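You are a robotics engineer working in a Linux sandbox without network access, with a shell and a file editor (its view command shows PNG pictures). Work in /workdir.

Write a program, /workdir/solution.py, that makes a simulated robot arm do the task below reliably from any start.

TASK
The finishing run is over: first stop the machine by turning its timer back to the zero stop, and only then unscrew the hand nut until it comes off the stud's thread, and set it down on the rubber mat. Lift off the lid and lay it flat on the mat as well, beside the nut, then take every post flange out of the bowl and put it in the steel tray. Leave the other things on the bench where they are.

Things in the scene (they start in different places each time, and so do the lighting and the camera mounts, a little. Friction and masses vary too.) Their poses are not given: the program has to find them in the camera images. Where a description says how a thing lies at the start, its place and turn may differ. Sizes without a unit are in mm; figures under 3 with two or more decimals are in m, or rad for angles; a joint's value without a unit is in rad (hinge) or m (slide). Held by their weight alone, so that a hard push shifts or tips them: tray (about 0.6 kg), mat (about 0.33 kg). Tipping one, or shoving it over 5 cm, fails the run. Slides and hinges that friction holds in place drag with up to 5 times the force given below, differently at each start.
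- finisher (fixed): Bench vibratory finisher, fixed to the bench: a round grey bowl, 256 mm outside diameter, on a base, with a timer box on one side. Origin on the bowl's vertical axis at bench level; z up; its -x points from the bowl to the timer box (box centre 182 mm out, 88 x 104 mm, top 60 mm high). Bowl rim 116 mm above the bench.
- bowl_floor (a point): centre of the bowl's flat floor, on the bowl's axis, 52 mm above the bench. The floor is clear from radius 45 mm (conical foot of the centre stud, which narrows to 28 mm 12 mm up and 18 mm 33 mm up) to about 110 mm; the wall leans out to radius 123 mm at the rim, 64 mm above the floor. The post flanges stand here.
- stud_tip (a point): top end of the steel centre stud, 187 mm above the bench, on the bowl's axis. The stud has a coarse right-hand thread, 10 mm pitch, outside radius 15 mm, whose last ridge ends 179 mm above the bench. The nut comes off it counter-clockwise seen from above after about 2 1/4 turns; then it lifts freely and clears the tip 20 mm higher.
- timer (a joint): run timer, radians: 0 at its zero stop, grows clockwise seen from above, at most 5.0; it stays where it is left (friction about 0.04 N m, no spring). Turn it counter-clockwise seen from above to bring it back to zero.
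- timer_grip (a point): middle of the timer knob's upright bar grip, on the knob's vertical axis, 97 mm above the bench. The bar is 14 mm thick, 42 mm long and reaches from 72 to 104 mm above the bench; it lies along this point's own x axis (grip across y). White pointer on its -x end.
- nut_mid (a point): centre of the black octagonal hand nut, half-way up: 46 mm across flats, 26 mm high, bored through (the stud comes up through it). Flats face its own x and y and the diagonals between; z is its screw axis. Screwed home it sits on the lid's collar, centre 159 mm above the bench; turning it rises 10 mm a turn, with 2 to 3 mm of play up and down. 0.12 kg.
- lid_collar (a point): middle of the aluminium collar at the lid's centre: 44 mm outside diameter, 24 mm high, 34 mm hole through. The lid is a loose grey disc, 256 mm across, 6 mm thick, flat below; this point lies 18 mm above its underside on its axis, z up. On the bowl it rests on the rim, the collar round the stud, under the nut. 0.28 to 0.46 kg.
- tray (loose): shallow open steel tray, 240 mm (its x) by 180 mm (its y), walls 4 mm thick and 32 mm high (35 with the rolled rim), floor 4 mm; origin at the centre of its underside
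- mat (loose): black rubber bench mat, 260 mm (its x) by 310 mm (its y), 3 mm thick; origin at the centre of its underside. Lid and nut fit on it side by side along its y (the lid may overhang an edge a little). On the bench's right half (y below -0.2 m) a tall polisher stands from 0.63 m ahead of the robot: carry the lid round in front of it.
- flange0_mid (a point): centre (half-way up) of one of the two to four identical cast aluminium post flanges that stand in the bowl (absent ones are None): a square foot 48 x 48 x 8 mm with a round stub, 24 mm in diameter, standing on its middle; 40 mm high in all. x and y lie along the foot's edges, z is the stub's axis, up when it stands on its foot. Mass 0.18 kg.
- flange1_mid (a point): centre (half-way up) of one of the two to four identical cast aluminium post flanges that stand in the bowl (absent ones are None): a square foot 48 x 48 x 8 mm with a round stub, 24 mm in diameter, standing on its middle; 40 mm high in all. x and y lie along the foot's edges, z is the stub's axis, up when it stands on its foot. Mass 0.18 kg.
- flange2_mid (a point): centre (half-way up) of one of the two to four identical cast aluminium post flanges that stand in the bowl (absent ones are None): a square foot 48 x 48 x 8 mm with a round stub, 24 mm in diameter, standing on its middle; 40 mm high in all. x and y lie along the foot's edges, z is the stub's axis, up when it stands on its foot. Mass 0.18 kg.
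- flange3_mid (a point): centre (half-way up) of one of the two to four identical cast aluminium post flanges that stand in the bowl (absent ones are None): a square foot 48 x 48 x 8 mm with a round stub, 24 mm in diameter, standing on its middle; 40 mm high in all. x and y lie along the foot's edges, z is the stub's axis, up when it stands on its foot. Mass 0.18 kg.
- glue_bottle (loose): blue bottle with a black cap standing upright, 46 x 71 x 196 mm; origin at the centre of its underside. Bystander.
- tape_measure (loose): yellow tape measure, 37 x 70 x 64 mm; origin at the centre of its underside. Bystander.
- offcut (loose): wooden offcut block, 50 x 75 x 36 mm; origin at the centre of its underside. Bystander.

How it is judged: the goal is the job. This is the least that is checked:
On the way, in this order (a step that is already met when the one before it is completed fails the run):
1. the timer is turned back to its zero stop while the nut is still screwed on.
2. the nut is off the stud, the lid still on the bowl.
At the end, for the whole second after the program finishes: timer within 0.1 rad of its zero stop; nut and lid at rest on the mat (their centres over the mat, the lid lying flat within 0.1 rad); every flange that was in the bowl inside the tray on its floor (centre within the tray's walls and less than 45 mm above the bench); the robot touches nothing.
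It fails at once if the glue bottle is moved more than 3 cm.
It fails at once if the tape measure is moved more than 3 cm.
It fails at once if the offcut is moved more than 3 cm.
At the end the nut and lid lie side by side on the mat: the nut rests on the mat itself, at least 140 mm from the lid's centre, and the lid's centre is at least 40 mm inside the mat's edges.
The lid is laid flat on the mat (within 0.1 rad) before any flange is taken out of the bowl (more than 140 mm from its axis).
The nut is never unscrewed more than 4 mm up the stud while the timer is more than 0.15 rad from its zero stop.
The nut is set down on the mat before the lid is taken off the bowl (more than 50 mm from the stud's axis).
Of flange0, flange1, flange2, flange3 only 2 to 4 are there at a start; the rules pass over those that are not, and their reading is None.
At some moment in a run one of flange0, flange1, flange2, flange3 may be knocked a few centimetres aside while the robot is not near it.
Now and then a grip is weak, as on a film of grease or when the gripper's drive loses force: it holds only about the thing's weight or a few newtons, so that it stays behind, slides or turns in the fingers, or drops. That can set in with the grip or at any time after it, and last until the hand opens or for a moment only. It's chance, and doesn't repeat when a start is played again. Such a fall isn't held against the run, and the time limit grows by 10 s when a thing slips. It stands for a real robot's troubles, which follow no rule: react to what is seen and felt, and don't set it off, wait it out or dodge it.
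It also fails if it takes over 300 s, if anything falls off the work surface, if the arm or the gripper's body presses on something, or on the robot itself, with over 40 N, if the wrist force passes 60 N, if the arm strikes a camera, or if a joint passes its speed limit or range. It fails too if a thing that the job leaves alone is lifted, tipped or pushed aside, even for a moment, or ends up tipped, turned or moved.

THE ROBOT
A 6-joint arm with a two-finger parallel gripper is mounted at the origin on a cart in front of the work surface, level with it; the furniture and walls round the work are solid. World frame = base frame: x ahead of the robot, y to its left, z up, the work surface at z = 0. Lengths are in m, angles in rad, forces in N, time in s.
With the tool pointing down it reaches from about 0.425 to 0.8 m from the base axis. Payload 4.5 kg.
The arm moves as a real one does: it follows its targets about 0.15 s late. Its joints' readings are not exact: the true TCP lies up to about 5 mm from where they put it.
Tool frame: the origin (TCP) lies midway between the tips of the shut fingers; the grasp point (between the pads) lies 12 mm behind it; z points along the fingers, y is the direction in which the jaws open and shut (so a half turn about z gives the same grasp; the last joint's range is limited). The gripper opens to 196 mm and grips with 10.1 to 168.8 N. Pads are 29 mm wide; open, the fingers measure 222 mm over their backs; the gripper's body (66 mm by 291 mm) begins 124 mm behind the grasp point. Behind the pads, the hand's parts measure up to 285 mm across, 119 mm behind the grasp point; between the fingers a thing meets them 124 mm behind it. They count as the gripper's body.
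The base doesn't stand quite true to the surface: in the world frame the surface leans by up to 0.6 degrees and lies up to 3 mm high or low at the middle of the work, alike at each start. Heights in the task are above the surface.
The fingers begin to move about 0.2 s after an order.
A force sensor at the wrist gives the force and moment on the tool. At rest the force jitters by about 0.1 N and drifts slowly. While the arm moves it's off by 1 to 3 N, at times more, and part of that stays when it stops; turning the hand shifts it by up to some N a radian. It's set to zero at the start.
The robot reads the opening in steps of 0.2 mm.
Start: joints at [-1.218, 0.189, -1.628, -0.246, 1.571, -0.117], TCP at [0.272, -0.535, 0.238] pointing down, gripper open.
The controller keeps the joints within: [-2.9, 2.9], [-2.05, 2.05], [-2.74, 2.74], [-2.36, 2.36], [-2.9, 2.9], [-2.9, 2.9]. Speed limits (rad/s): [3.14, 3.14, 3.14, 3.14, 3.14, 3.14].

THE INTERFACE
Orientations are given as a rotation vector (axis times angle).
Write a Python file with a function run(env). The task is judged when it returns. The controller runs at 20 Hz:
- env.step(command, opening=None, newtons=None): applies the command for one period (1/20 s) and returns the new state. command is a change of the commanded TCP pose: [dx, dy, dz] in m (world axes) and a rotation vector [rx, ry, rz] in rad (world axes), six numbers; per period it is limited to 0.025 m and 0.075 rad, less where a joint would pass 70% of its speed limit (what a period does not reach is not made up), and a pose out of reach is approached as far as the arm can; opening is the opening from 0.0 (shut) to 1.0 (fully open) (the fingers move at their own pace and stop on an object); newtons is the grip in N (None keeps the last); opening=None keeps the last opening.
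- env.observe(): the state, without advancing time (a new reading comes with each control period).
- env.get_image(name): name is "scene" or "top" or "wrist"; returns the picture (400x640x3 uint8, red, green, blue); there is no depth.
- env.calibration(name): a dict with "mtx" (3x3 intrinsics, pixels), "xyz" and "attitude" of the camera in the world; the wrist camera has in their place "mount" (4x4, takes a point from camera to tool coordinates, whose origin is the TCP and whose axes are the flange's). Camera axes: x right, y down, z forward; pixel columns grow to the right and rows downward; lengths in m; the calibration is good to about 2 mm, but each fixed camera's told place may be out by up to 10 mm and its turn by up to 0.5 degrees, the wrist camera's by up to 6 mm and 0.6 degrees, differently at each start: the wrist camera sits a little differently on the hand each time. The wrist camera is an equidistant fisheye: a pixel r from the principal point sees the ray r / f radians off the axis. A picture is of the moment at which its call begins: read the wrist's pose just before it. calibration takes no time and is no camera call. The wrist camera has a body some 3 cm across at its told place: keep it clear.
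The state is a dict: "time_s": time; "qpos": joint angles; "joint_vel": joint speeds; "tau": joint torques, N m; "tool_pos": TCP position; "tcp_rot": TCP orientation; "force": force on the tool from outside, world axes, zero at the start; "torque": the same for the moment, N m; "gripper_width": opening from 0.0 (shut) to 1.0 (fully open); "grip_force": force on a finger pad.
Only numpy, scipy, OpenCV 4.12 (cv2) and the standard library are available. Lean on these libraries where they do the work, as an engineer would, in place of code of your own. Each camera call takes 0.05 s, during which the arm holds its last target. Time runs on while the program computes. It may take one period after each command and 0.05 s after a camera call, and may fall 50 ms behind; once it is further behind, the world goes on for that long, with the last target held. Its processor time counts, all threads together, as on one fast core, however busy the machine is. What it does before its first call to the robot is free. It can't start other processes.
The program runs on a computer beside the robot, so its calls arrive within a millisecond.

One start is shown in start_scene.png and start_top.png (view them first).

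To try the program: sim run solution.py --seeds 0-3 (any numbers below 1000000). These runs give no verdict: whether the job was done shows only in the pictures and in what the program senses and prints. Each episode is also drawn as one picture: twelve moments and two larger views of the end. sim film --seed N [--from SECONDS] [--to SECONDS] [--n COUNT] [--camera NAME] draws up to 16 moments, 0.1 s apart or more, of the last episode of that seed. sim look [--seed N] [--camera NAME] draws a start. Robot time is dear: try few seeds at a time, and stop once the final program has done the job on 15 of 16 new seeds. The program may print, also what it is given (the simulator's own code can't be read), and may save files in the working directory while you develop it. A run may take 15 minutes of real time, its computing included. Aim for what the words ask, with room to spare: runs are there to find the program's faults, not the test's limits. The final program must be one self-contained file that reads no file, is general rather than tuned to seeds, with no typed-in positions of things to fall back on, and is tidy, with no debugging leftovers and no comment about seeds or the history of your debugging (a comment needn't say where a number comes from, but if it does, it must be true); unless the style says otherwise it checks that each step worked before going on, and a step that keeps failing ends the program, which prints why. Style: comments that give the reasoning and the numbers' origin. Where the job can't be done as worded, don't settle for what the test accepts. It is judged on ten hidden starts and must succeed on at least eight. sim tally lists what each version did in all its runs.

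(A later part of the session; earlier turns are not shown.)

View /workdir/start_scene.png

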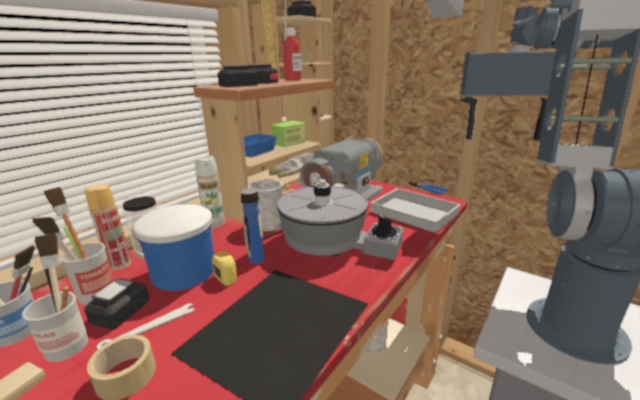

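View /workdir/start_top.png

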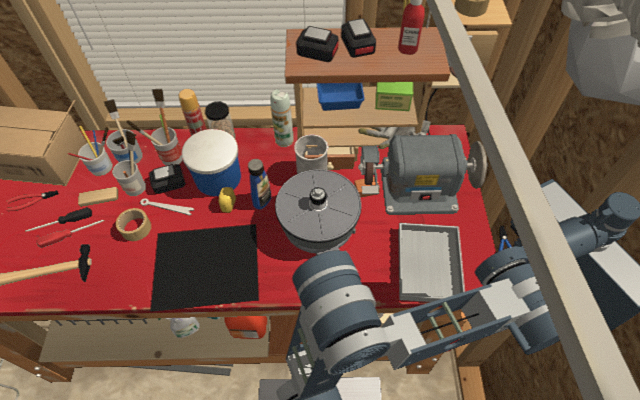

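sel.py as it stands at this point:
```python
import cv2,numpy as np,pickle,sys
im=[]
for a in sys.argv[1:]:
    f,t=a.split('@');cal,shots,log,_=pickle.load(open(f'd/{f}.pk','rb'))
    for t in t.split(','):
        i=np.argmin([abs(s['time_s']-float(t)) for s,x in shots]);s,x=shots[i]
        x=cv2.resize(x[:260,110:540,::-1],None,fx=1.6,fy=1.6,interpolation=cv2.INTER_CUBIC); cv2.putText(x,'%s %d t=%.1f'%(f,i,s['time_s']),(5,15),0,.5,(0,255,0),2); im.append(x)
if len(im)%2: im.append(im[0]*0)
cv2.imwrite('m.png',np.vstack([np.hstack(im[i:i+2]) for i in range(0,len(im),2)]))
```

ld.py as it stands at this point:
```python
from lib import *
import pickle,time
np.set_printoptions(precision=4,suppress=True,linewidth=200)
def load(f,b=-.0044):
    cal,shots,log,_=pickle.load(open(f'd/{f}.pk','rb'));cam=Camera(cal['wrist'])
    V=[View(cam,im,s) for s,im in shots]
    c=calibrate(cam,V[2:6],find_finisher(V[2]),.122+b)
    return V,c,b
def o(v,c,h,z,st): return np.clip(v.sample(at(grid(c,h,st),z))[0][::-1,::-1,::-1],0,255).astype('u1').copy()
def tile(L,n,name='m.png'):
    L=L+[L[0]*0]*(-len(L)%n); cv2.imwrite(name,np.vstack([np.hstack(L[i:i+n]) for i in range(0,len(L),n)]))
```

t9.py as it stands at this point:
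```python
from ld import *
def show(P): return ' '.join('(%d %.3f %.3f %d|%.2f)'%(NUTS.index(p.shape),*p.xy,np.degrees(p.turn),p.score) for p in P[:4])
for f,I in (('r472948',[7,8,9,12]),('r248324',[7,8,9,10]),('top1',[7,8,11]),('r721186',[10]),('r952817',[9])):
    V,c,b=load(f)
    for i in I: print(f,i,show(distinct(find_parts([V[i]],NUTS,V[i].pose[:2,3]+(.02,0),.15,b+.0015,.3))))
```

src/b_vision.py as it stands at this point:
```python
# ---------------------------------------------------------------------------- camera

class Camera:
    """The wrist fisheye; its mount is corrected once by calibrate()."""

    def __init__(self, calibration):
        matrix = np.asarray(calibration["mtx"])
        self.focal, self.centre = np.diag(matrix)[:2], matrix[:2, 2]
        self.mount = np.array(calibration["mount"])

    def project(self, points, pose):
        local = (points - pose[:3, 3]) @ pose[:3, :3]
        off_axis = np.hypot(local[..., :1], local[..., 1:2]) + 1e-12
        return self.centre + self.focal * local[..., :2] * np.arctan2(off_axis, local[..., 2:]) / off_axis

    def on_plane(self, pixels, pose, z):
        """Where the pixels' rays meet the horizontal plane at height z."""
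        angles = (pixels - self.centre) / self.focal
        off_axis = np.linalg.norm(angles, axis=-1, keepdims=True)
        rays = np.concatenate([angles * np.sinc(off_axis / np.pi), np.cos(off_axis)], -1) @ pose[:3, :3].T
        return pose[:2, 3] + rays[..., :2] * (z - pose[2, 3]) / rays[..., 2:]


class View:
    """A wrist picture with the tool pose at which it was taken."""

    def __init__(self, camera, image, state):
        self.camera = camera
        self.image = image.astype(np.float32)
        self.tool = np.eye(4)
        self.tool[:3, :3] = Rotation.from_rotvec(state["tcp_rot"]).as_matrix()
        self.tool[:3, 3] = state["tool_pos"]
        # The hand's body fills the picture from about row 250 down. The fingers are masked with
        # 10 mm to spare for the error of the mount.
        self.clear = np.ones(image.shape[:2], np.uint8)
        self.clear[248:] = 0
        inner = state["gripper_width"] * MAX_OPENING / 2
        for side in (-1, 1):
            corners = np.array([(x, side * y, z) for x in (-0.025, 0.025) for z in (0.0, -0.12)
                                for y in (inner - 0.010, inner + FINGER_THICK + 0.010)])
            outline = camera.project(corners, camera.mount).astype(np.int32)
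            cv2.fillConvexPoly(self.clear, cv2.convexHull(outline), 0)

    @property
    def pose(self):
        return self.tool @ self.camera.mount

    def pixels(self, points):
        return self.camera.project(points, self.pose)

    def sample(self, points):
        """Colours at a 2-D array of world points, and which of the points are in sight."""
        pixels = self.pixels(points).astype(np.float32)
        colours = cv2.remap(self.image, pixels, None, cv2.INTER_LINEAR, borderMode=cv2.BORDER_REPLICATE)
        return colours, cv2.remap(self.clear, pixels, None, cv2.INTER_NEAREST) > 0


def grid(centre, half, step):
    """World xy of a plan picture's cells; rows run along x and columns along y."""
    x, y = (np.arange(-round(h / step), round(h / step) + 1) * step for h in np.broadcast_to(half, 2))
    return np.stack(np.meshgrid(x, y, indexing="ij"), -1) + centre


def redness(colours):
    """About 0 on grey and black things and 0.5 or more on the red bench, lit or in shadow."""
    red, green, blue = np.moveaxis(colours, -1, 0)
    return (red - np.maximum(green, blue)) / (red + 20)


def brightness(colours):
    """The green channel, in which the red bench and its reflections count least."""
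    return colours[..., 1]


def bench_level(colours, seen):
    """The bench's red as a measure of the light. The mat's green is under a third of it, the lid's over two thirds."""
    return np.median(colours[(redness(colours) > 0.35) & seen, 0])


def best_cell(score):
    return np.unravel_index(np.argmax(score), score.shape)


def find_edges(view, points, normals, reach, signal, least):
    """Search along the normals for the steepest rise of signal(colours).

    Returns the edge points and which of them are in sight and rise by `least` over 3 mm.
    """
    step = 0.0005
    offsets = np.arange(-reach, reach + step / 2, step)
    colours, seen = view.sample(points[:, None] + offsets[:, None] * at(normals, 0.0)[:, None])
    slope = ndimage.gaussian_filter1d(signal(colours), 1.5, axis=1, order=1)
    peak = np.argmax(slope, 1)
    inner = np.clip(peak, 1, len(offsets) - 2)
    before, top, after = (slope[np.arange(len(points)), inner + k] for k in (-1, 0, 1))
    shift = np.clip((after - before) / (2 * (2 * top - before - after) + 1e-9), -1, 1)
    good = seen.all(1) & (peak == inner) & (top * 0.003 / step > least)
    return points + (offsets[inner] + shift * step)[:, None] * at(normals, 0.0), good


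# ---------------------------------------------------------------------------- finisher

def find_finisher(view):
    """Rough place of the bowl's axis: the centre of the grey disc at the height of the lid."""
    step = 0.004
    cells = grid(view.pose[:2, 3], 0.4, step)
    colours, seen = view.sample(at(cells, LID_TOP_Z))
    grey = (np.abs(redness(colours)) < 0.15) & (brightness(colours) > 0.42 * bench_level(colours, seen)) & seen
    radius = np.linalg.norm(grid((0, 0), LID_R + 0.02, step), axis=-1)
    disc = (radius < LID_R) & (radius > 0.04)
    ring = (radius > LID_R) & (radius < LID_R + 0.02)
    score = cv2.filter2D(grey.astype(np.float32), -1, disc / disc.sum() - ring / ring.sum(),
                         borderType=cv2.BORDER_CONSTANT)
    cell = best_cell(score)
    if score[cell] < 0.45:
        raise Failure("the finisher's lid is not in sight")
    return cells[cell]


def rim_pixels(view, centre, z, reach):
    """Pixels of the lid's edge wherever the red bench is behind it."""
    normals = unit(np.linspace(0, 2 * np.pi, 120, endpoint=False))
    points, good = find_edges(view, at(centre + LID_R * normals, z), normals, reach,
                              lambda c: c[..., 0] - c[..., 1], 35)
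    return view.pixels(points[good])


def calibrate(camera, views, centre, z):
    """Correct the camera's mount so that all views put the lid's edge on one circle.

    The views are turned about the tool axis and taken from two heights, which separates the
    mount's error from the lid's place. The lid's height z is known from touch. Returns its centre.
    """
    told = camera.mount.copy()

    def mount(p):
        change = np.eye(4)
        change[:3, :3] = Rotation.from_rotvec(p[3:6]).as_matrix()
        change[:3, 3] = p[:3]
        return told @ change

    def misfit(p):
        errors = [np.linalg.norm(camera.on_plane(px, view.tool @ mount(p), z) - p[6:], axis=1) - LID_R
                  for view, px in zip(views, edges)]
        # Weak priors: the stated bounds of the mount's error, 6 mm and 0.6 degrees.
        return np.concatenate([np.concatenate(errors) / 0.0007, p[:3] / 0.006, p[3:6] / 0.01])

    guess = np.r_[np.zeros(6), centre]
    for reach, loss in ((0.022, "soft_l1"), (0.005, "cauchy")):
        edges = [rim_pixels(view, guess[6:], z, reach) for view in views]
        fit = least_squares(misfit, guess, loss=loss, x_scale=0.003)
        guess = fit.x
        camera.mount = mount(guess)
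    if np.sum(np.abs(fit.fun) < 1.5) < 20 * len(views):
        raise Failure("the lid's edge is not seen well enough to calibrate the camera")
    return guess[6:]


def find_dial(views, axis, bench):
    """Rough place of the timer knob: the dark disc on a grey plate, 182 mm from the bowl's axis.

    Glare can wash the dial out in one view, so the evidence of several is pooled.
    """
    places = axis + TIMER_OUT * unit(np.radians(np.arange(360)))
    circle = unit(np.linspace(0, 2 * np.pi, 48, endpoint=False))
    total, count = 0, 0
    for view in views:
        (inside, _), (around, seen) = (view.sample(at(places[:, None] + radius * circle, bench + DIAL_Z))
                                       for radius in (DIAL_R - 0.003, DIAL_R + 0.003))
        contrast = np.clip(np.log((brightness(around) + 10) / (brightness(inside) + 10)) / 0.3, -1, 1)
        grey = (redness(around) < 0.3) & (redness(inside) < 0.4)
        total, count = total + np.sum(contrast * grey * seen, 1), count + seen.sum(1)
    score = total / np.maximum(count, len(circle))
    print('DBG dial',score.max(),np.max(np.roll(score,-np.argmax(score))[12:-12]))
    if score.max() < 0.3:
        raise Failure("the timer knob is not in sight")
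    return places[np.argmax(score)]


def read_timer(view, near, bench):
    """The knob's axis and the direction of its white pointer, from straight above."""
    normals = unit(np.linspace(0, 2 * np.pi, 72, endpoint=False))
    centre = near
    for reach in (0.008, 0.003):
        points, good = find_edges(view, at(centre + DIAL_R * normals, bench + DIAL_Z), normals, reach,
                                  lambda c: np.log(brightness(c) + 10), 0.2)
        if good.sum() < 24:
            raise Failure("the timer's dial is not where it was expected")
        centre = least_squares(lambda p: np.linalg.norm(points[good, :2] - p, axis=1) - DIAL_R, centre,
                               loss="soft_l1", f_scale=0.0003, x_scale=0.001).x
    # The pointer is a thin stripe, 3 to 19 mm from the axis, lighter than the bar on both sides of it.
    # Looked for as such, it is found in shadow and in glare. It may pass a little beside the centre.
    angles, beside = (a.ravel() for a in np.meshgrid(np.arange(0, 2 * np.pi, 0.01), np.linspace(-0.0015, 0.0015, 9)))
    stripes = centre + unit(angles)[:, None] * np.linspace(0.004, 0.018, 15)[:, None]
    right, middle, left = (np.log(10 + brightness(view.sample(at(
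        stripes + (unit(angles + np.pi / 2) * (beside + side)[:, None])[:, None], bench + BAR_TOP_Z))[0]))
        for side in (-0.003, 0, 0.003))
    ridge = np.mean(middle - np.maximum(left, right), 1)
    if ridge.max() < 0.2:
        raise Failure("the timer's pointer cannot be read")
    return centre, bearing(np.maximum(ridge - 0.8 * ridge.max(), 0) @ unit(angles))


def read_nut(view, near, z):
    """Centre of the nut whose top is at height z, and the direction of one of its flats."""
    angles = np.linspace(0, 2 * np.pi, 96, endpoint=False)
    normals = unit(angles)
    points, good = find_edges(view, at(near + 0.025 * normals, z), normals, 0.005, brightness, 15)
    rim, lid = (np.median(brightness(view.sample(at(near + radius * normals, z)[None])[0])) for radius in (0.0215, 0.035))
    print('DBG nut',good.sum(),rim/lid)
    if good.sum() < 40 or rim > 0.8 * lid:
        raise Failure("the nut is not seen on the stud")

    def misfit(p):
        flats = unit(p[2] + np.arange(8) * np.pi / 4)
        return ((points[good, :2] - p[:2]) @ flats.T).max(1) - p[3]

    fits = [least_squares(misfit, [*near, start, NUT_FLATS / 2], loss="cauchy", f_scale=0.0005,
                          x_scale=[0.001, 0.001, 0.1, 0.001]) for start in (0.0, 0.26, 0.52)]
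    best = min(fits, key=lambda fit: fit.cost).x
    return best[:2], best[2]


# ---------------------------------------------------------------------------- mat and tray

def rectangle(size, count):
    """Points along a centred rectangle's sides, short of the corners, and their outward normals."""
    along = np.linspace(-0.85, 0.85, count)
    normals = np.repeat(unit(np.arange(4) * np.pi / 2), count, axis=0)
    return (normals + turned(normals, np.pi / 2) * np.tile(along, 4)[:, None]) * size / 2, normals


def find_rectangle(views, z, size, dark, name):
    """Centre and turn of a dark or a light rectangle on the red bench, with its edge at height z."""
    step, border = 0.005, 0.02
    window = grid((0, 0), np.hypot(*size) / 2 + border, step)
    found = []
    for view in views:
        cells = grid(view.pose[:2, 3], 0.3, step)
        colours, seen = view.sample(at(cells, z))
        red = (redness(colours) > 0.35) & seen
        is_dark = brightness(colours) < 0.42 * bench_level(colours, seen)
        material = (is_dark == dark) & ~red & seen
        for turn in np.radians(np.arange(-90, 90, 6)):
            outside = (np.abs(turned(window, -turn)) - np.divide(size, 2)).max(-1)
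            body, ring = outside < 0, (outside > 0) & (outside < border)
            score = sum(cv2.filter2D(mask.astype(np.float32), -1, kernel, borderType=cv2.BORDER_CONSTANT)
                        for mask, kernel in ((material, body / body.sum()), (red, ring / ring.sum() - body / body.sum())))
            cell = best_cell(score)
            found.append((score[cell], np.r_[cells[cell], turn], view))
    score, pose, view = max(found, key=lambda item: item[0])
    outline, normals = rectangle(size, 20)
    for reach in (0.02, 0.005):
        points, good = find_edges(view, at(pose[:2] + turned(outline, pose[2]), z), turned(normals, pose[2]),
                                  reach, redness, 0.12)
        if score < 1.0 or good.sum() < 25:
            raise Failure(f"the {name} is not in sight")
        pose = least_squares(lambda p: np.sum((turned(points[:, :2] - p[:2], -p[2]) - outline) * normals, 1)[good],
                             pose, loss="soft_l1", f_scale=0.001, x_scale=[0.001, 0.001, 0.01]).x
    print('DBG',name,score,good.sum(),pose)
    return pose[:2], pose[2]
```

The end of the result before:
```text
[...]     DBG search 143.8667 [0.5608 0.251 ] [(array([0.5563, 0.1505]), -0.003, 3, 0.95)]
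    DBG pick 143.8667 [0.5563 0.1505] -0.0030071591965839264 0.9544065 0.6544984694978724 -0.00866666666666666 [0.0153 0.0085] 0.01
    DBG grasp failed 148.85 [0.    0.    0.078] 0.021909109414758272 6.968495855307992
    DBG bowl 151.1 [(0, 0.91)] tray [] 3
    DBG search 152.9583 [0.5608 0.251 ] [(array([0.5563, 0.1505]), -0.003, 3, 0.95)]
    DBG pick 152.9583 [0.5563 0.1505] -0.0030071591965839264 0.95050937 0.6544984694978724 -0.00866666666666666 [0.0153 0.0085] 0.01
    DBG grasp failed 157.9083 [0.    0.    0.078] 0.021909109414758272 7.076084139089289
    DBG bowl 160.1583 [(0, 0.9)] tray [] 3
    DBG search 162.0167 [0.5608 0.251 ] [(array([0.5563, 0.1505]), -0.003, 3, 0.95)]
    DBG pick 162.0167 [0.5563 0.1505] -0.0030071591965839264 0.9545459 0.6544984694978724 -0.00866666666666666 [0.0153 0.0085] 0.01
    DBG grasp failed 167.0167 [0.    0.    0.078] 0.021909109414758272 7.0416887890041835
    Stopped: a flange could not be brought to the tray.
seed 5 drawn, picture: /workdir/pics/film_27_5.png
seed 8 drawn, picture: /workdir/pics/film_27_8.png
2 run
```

```bash
cd /workdir; python3 sel.py r652242@92.9 r248324@92.7,97,125.5,106.6,100.1
```

View /workdir/m.png

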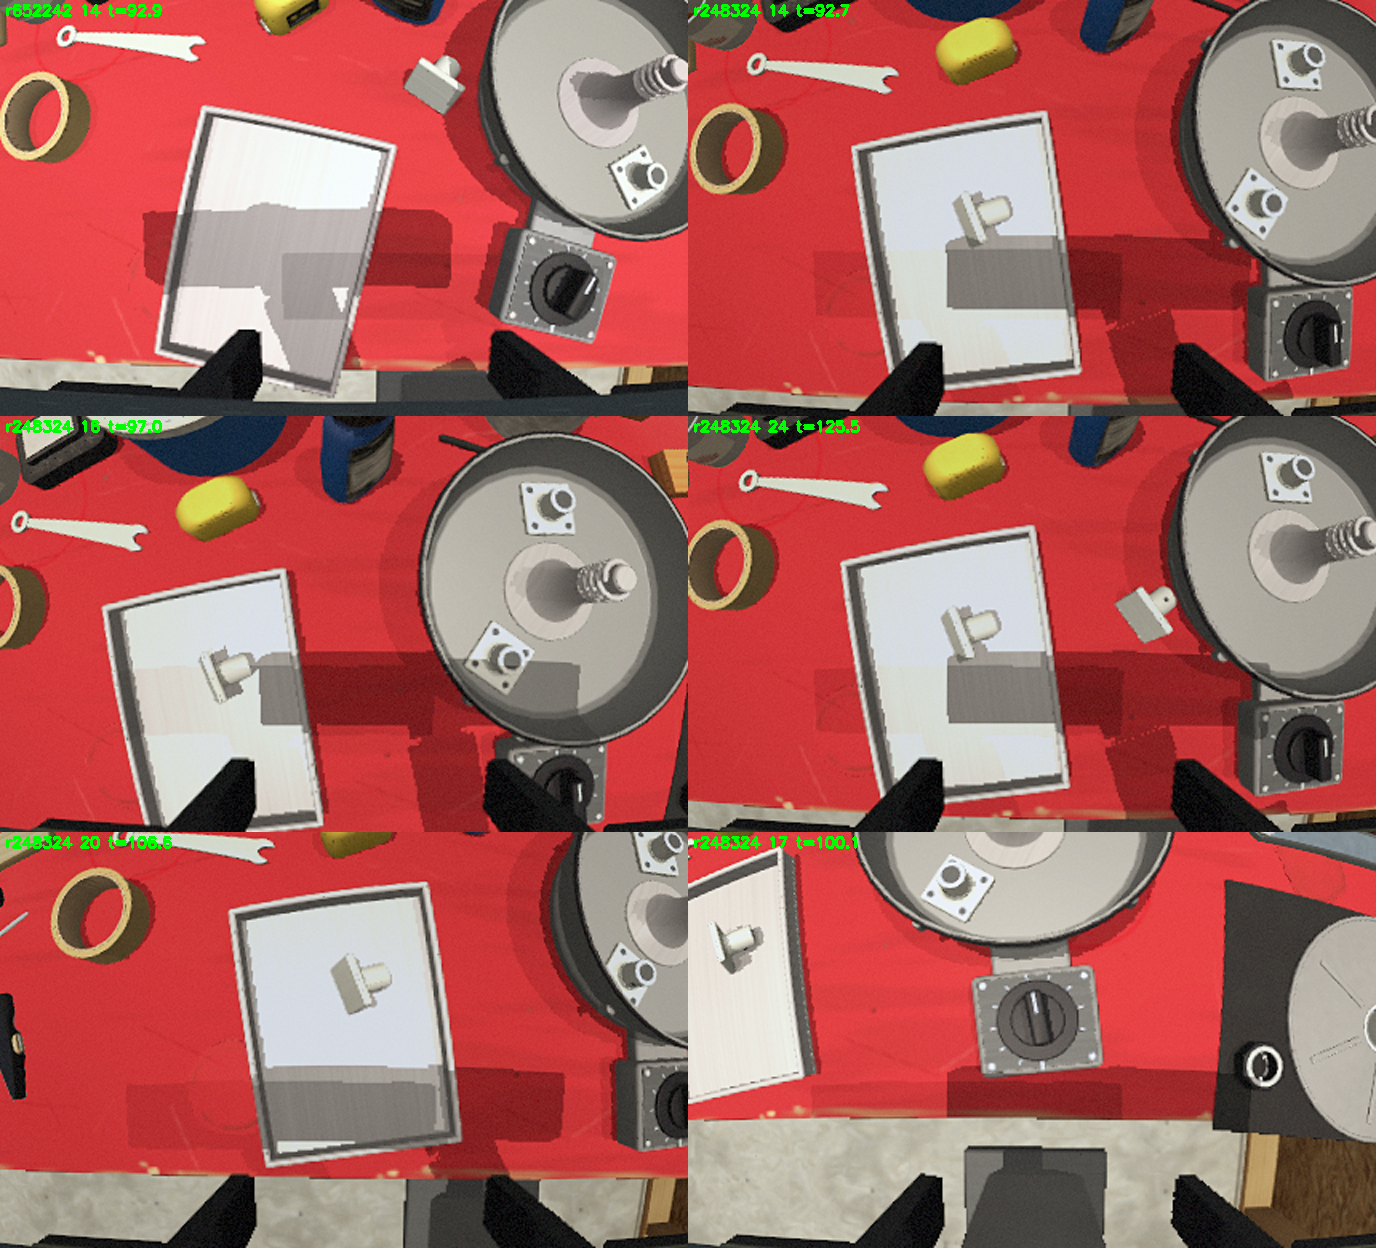

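```bash
cd /workdir; python3 - <<'E'
s=open('src/b_vision.py').read()
s=s.replace("# ---------------------------------------------------------------------------- mat and tray","# ---------------------------------------------------------------------------- mat, tray and bottle")
s+='''def find_blue(views, centre, bench):
    """Places round centre where the glue bottle, or something else tall and blue, stands.

    A point 130 mm up, at the bottle's shoulder, lies inside it if it looks blue from most sides.
    """
    cells = grid(centre, 0.35, 0.008)
    blue, count = 0, 0
    for view in views:
        colours, seen = view.sample(at(cells, bench + 0.13))
        # Closing the mask bridges the bottle's label.
        mask = ndimage.binary_closing(colours[..., 2] > 1.5 * colours[..., 0] + 8, iterations=3)
        blue, count = blue + (mask & seen), count + seen
    return cells[(blue >= 2) & (blue > 0.55 * count)]


'''
open('src/b_vision.py','w').write(s)
E
cat src/[abc]_*.py > lib.py; cat > t9.py <<'E'
from ld import *
L=[]
for f in ('r652242','r248324','r253490','r952817','r721186','top1','r235271','r960601','r472948'):
    V,c,b=load(f);B=find_blue(V[:6],c,b);im=o(V[5],(.68,.15),(.17,.25),b+.19,.001)
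    for p in B: cv2.circle(im,(int((.4-p[1])*1000),int((.85-p[0])*1000)),2,(0,255,0),-1)
    cv2.line(im,(0,160),(500,160),(255,255,255));L.append(im)
tile(L,3)
E
python3 t9.py
```

View /workdir/m.png

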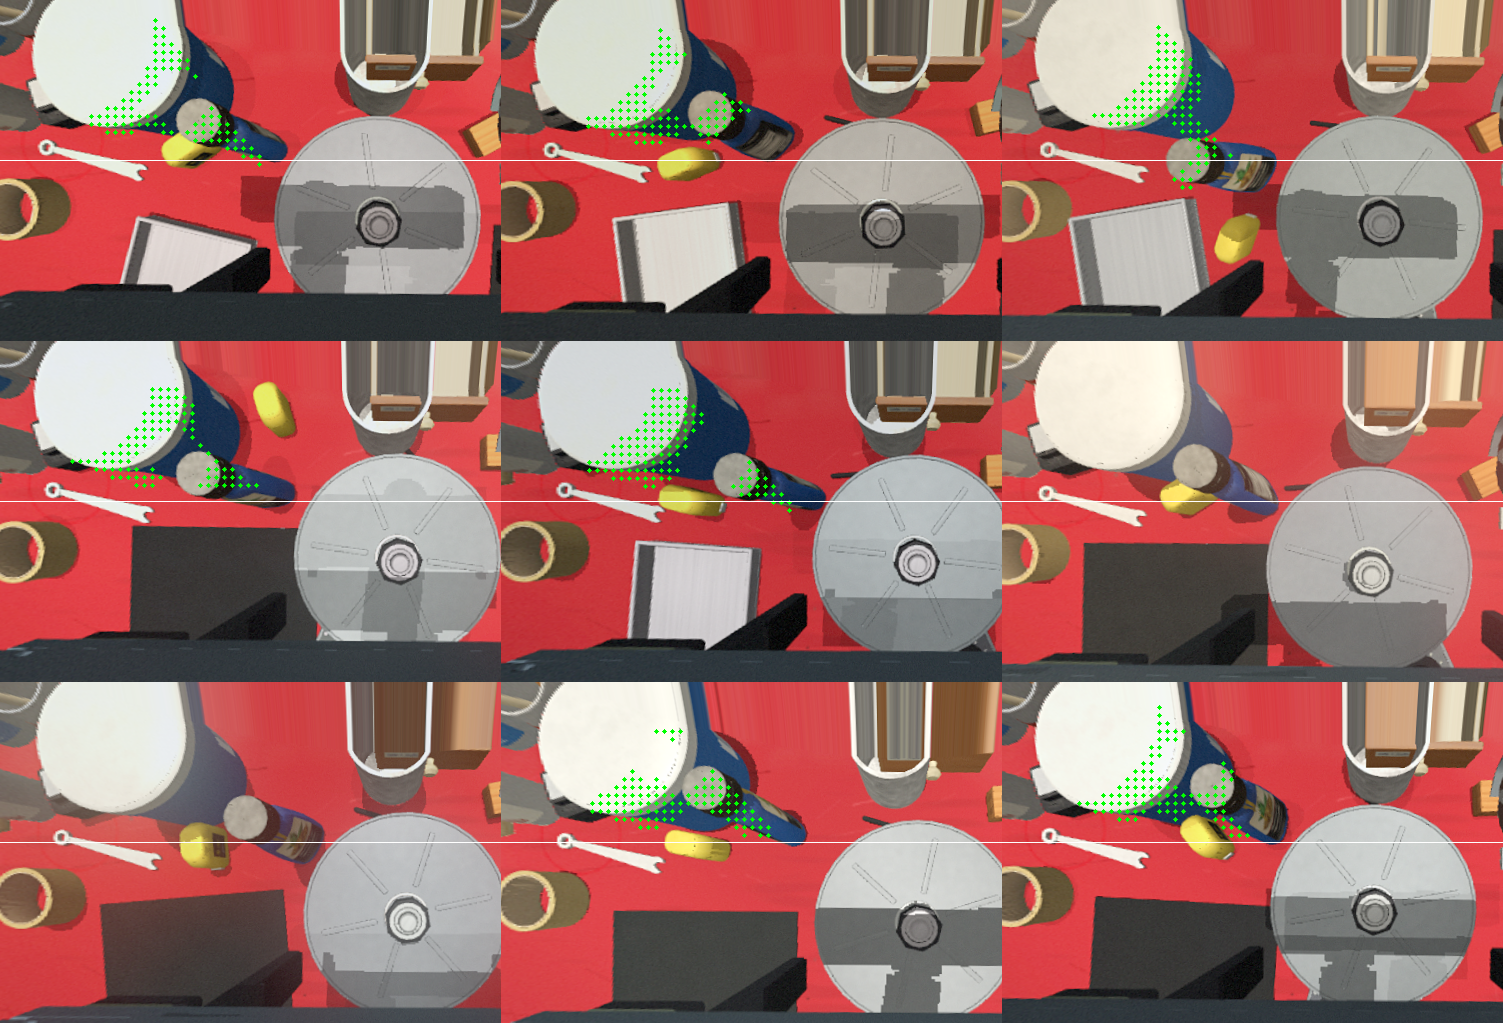

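```bash
cd /workdir; python3 - <<'E'
s=open('src/b_vision.py').read()
s=s[:s.index('def find_blue')].replace("mat, tray and bottle","mat and tray")
open('src/b_vision.py','w').write(s)
E
cat src/[abc]_*.py > lib.py; cat > t9.py <<'E'
from ld import *
for f in ('r652242','r248324','r253490','r952817','r721186','top1','r235271','r960601','r472948'):
    V,c,b=load(f)
    for R in (.0205,.022):
      S=Shape(circle_edge((0,0),R,0,32,True),0,.2)
      print(f,R,[(p.xy,round(float(p.score),2)) for p in distinct(p for p in find_parts(V[1:6],[S],c+(.05,0),(.15,.35),b+.196) if np.linalg.norm(p.xy-c)>.14)[:3]])
E
python3 t9.py
```

```text
r652242 0.0205 [(array([0.7304, 0.1988]), 0.91), (array([ 0.7694, -0.1597]), 0.49), (array([ 0.7319, -0.1597]), 0.43)]
r652242 0.022 [(array([0.7289, 0.1988]), 0.85), (array([ 0.7694, -0.1612]), 0.52), (array([ 0.7334, -0.1597]), 0.42)]
r248324 0.0205 [(array([0.7359, 0.1878]), 0.99), (array([ 0.7689, -0.1602]), 0.43), (array([0.6699, 0.2343]), 0.37)]
r248324 0.022 [(array([0.7359, 0.1878]), 0.99), (array([ 0.7674, -0.1617]), 0.47), (array([0.6729, 0.2373]), 0.36)]
r253490 0.0205 [(array([0.6895, 0.2113]), 0.99), (array([0.8215, 0.0973]), 0.52), (array([ 0.742 , -0.1592]), 0.46)]
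r253490 0.022 [(array([0.6895, 0.2113]), 0.99), (array([ 0.7345, -0.1622]), 0.46), (array([0.823 , 0.0958]), 0.44)]
r952817 0.0205 [(array([0.7164, 0.199 ]), 0.99), (array([0.7674, 0.133 ]), 0.49), (array([0.8244, 0.085 ]), 0.43)]
r952817 0.022 [(array([0.7164, 0.199 ]), 0.99), (array([ 0.7689, -0.1625]), 0.47), (array([0.7659, 0.1315]), 0.43)]
r721186 0.0205 [(array([0.7153, 0.1631]), 0.99), (array([0.8218, 0.0776]), 0.51), (array([ 0.7708, -0.1609]), 0.4)]
r721186 0.022 [(array([0.7153, 0.1631]), 0.99), (array([ 0.7693, -0.1639]), 0.47), (array([0.7768, 0.0131]), 0.43)]
top1 0.0205 [(array([0.7246, 0.2042]), 0.93), (array([ 0.7666, -0.1618]), 0.45), (array([0.6751, 0.2252]), 0.43)]
top1 0.022 [(array([0.7246, 0.2042]), 0.89), (array([ 0.7636, -0.1618]), 0.48), (array([0.6736, 0.2237]), 0.41)]
r235271 0.0205 [(array([0.7134, 0.152 ]), 0.99), (array([ 0.7689, -0.1615]), 0.44), (array([0.6729, 0.221 ]), 0.38)]
r235271 0.022 [(array([0.7134, 0.152 ]), 0.99), (array([ 0.7674, -0.1615]), 0.47), (array([0.6714, 0.221 ]), 0.39)]
r960601 0.0205 [(array([0.7432, 0.1936]), 0.98), (array([ 0.7417, -0.1619]), 0.46), (array([ 0.5482, -0.3479]), 0.41)]
r960601 0.022 [(array([0.7432, 0.1921]), 0.97), (array([ 0.7642, -0.1619]), 0.44), (array([0.7822, 0.1666]), 0.41)]
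r472948 0.0205 [(array([0.7445, 0.187 ]), 0.99), (array([ 0.767, -0.161]), 0.45), (array([0.683 , 0.2065]), 0.41)]
r472948 0.022 [(array([0.7445, 0.1885]), 0.98), (array([ 0.7655, -0.1625]), 0.47), (array([ 0.7985, -0.2555]), 0.38)]
```

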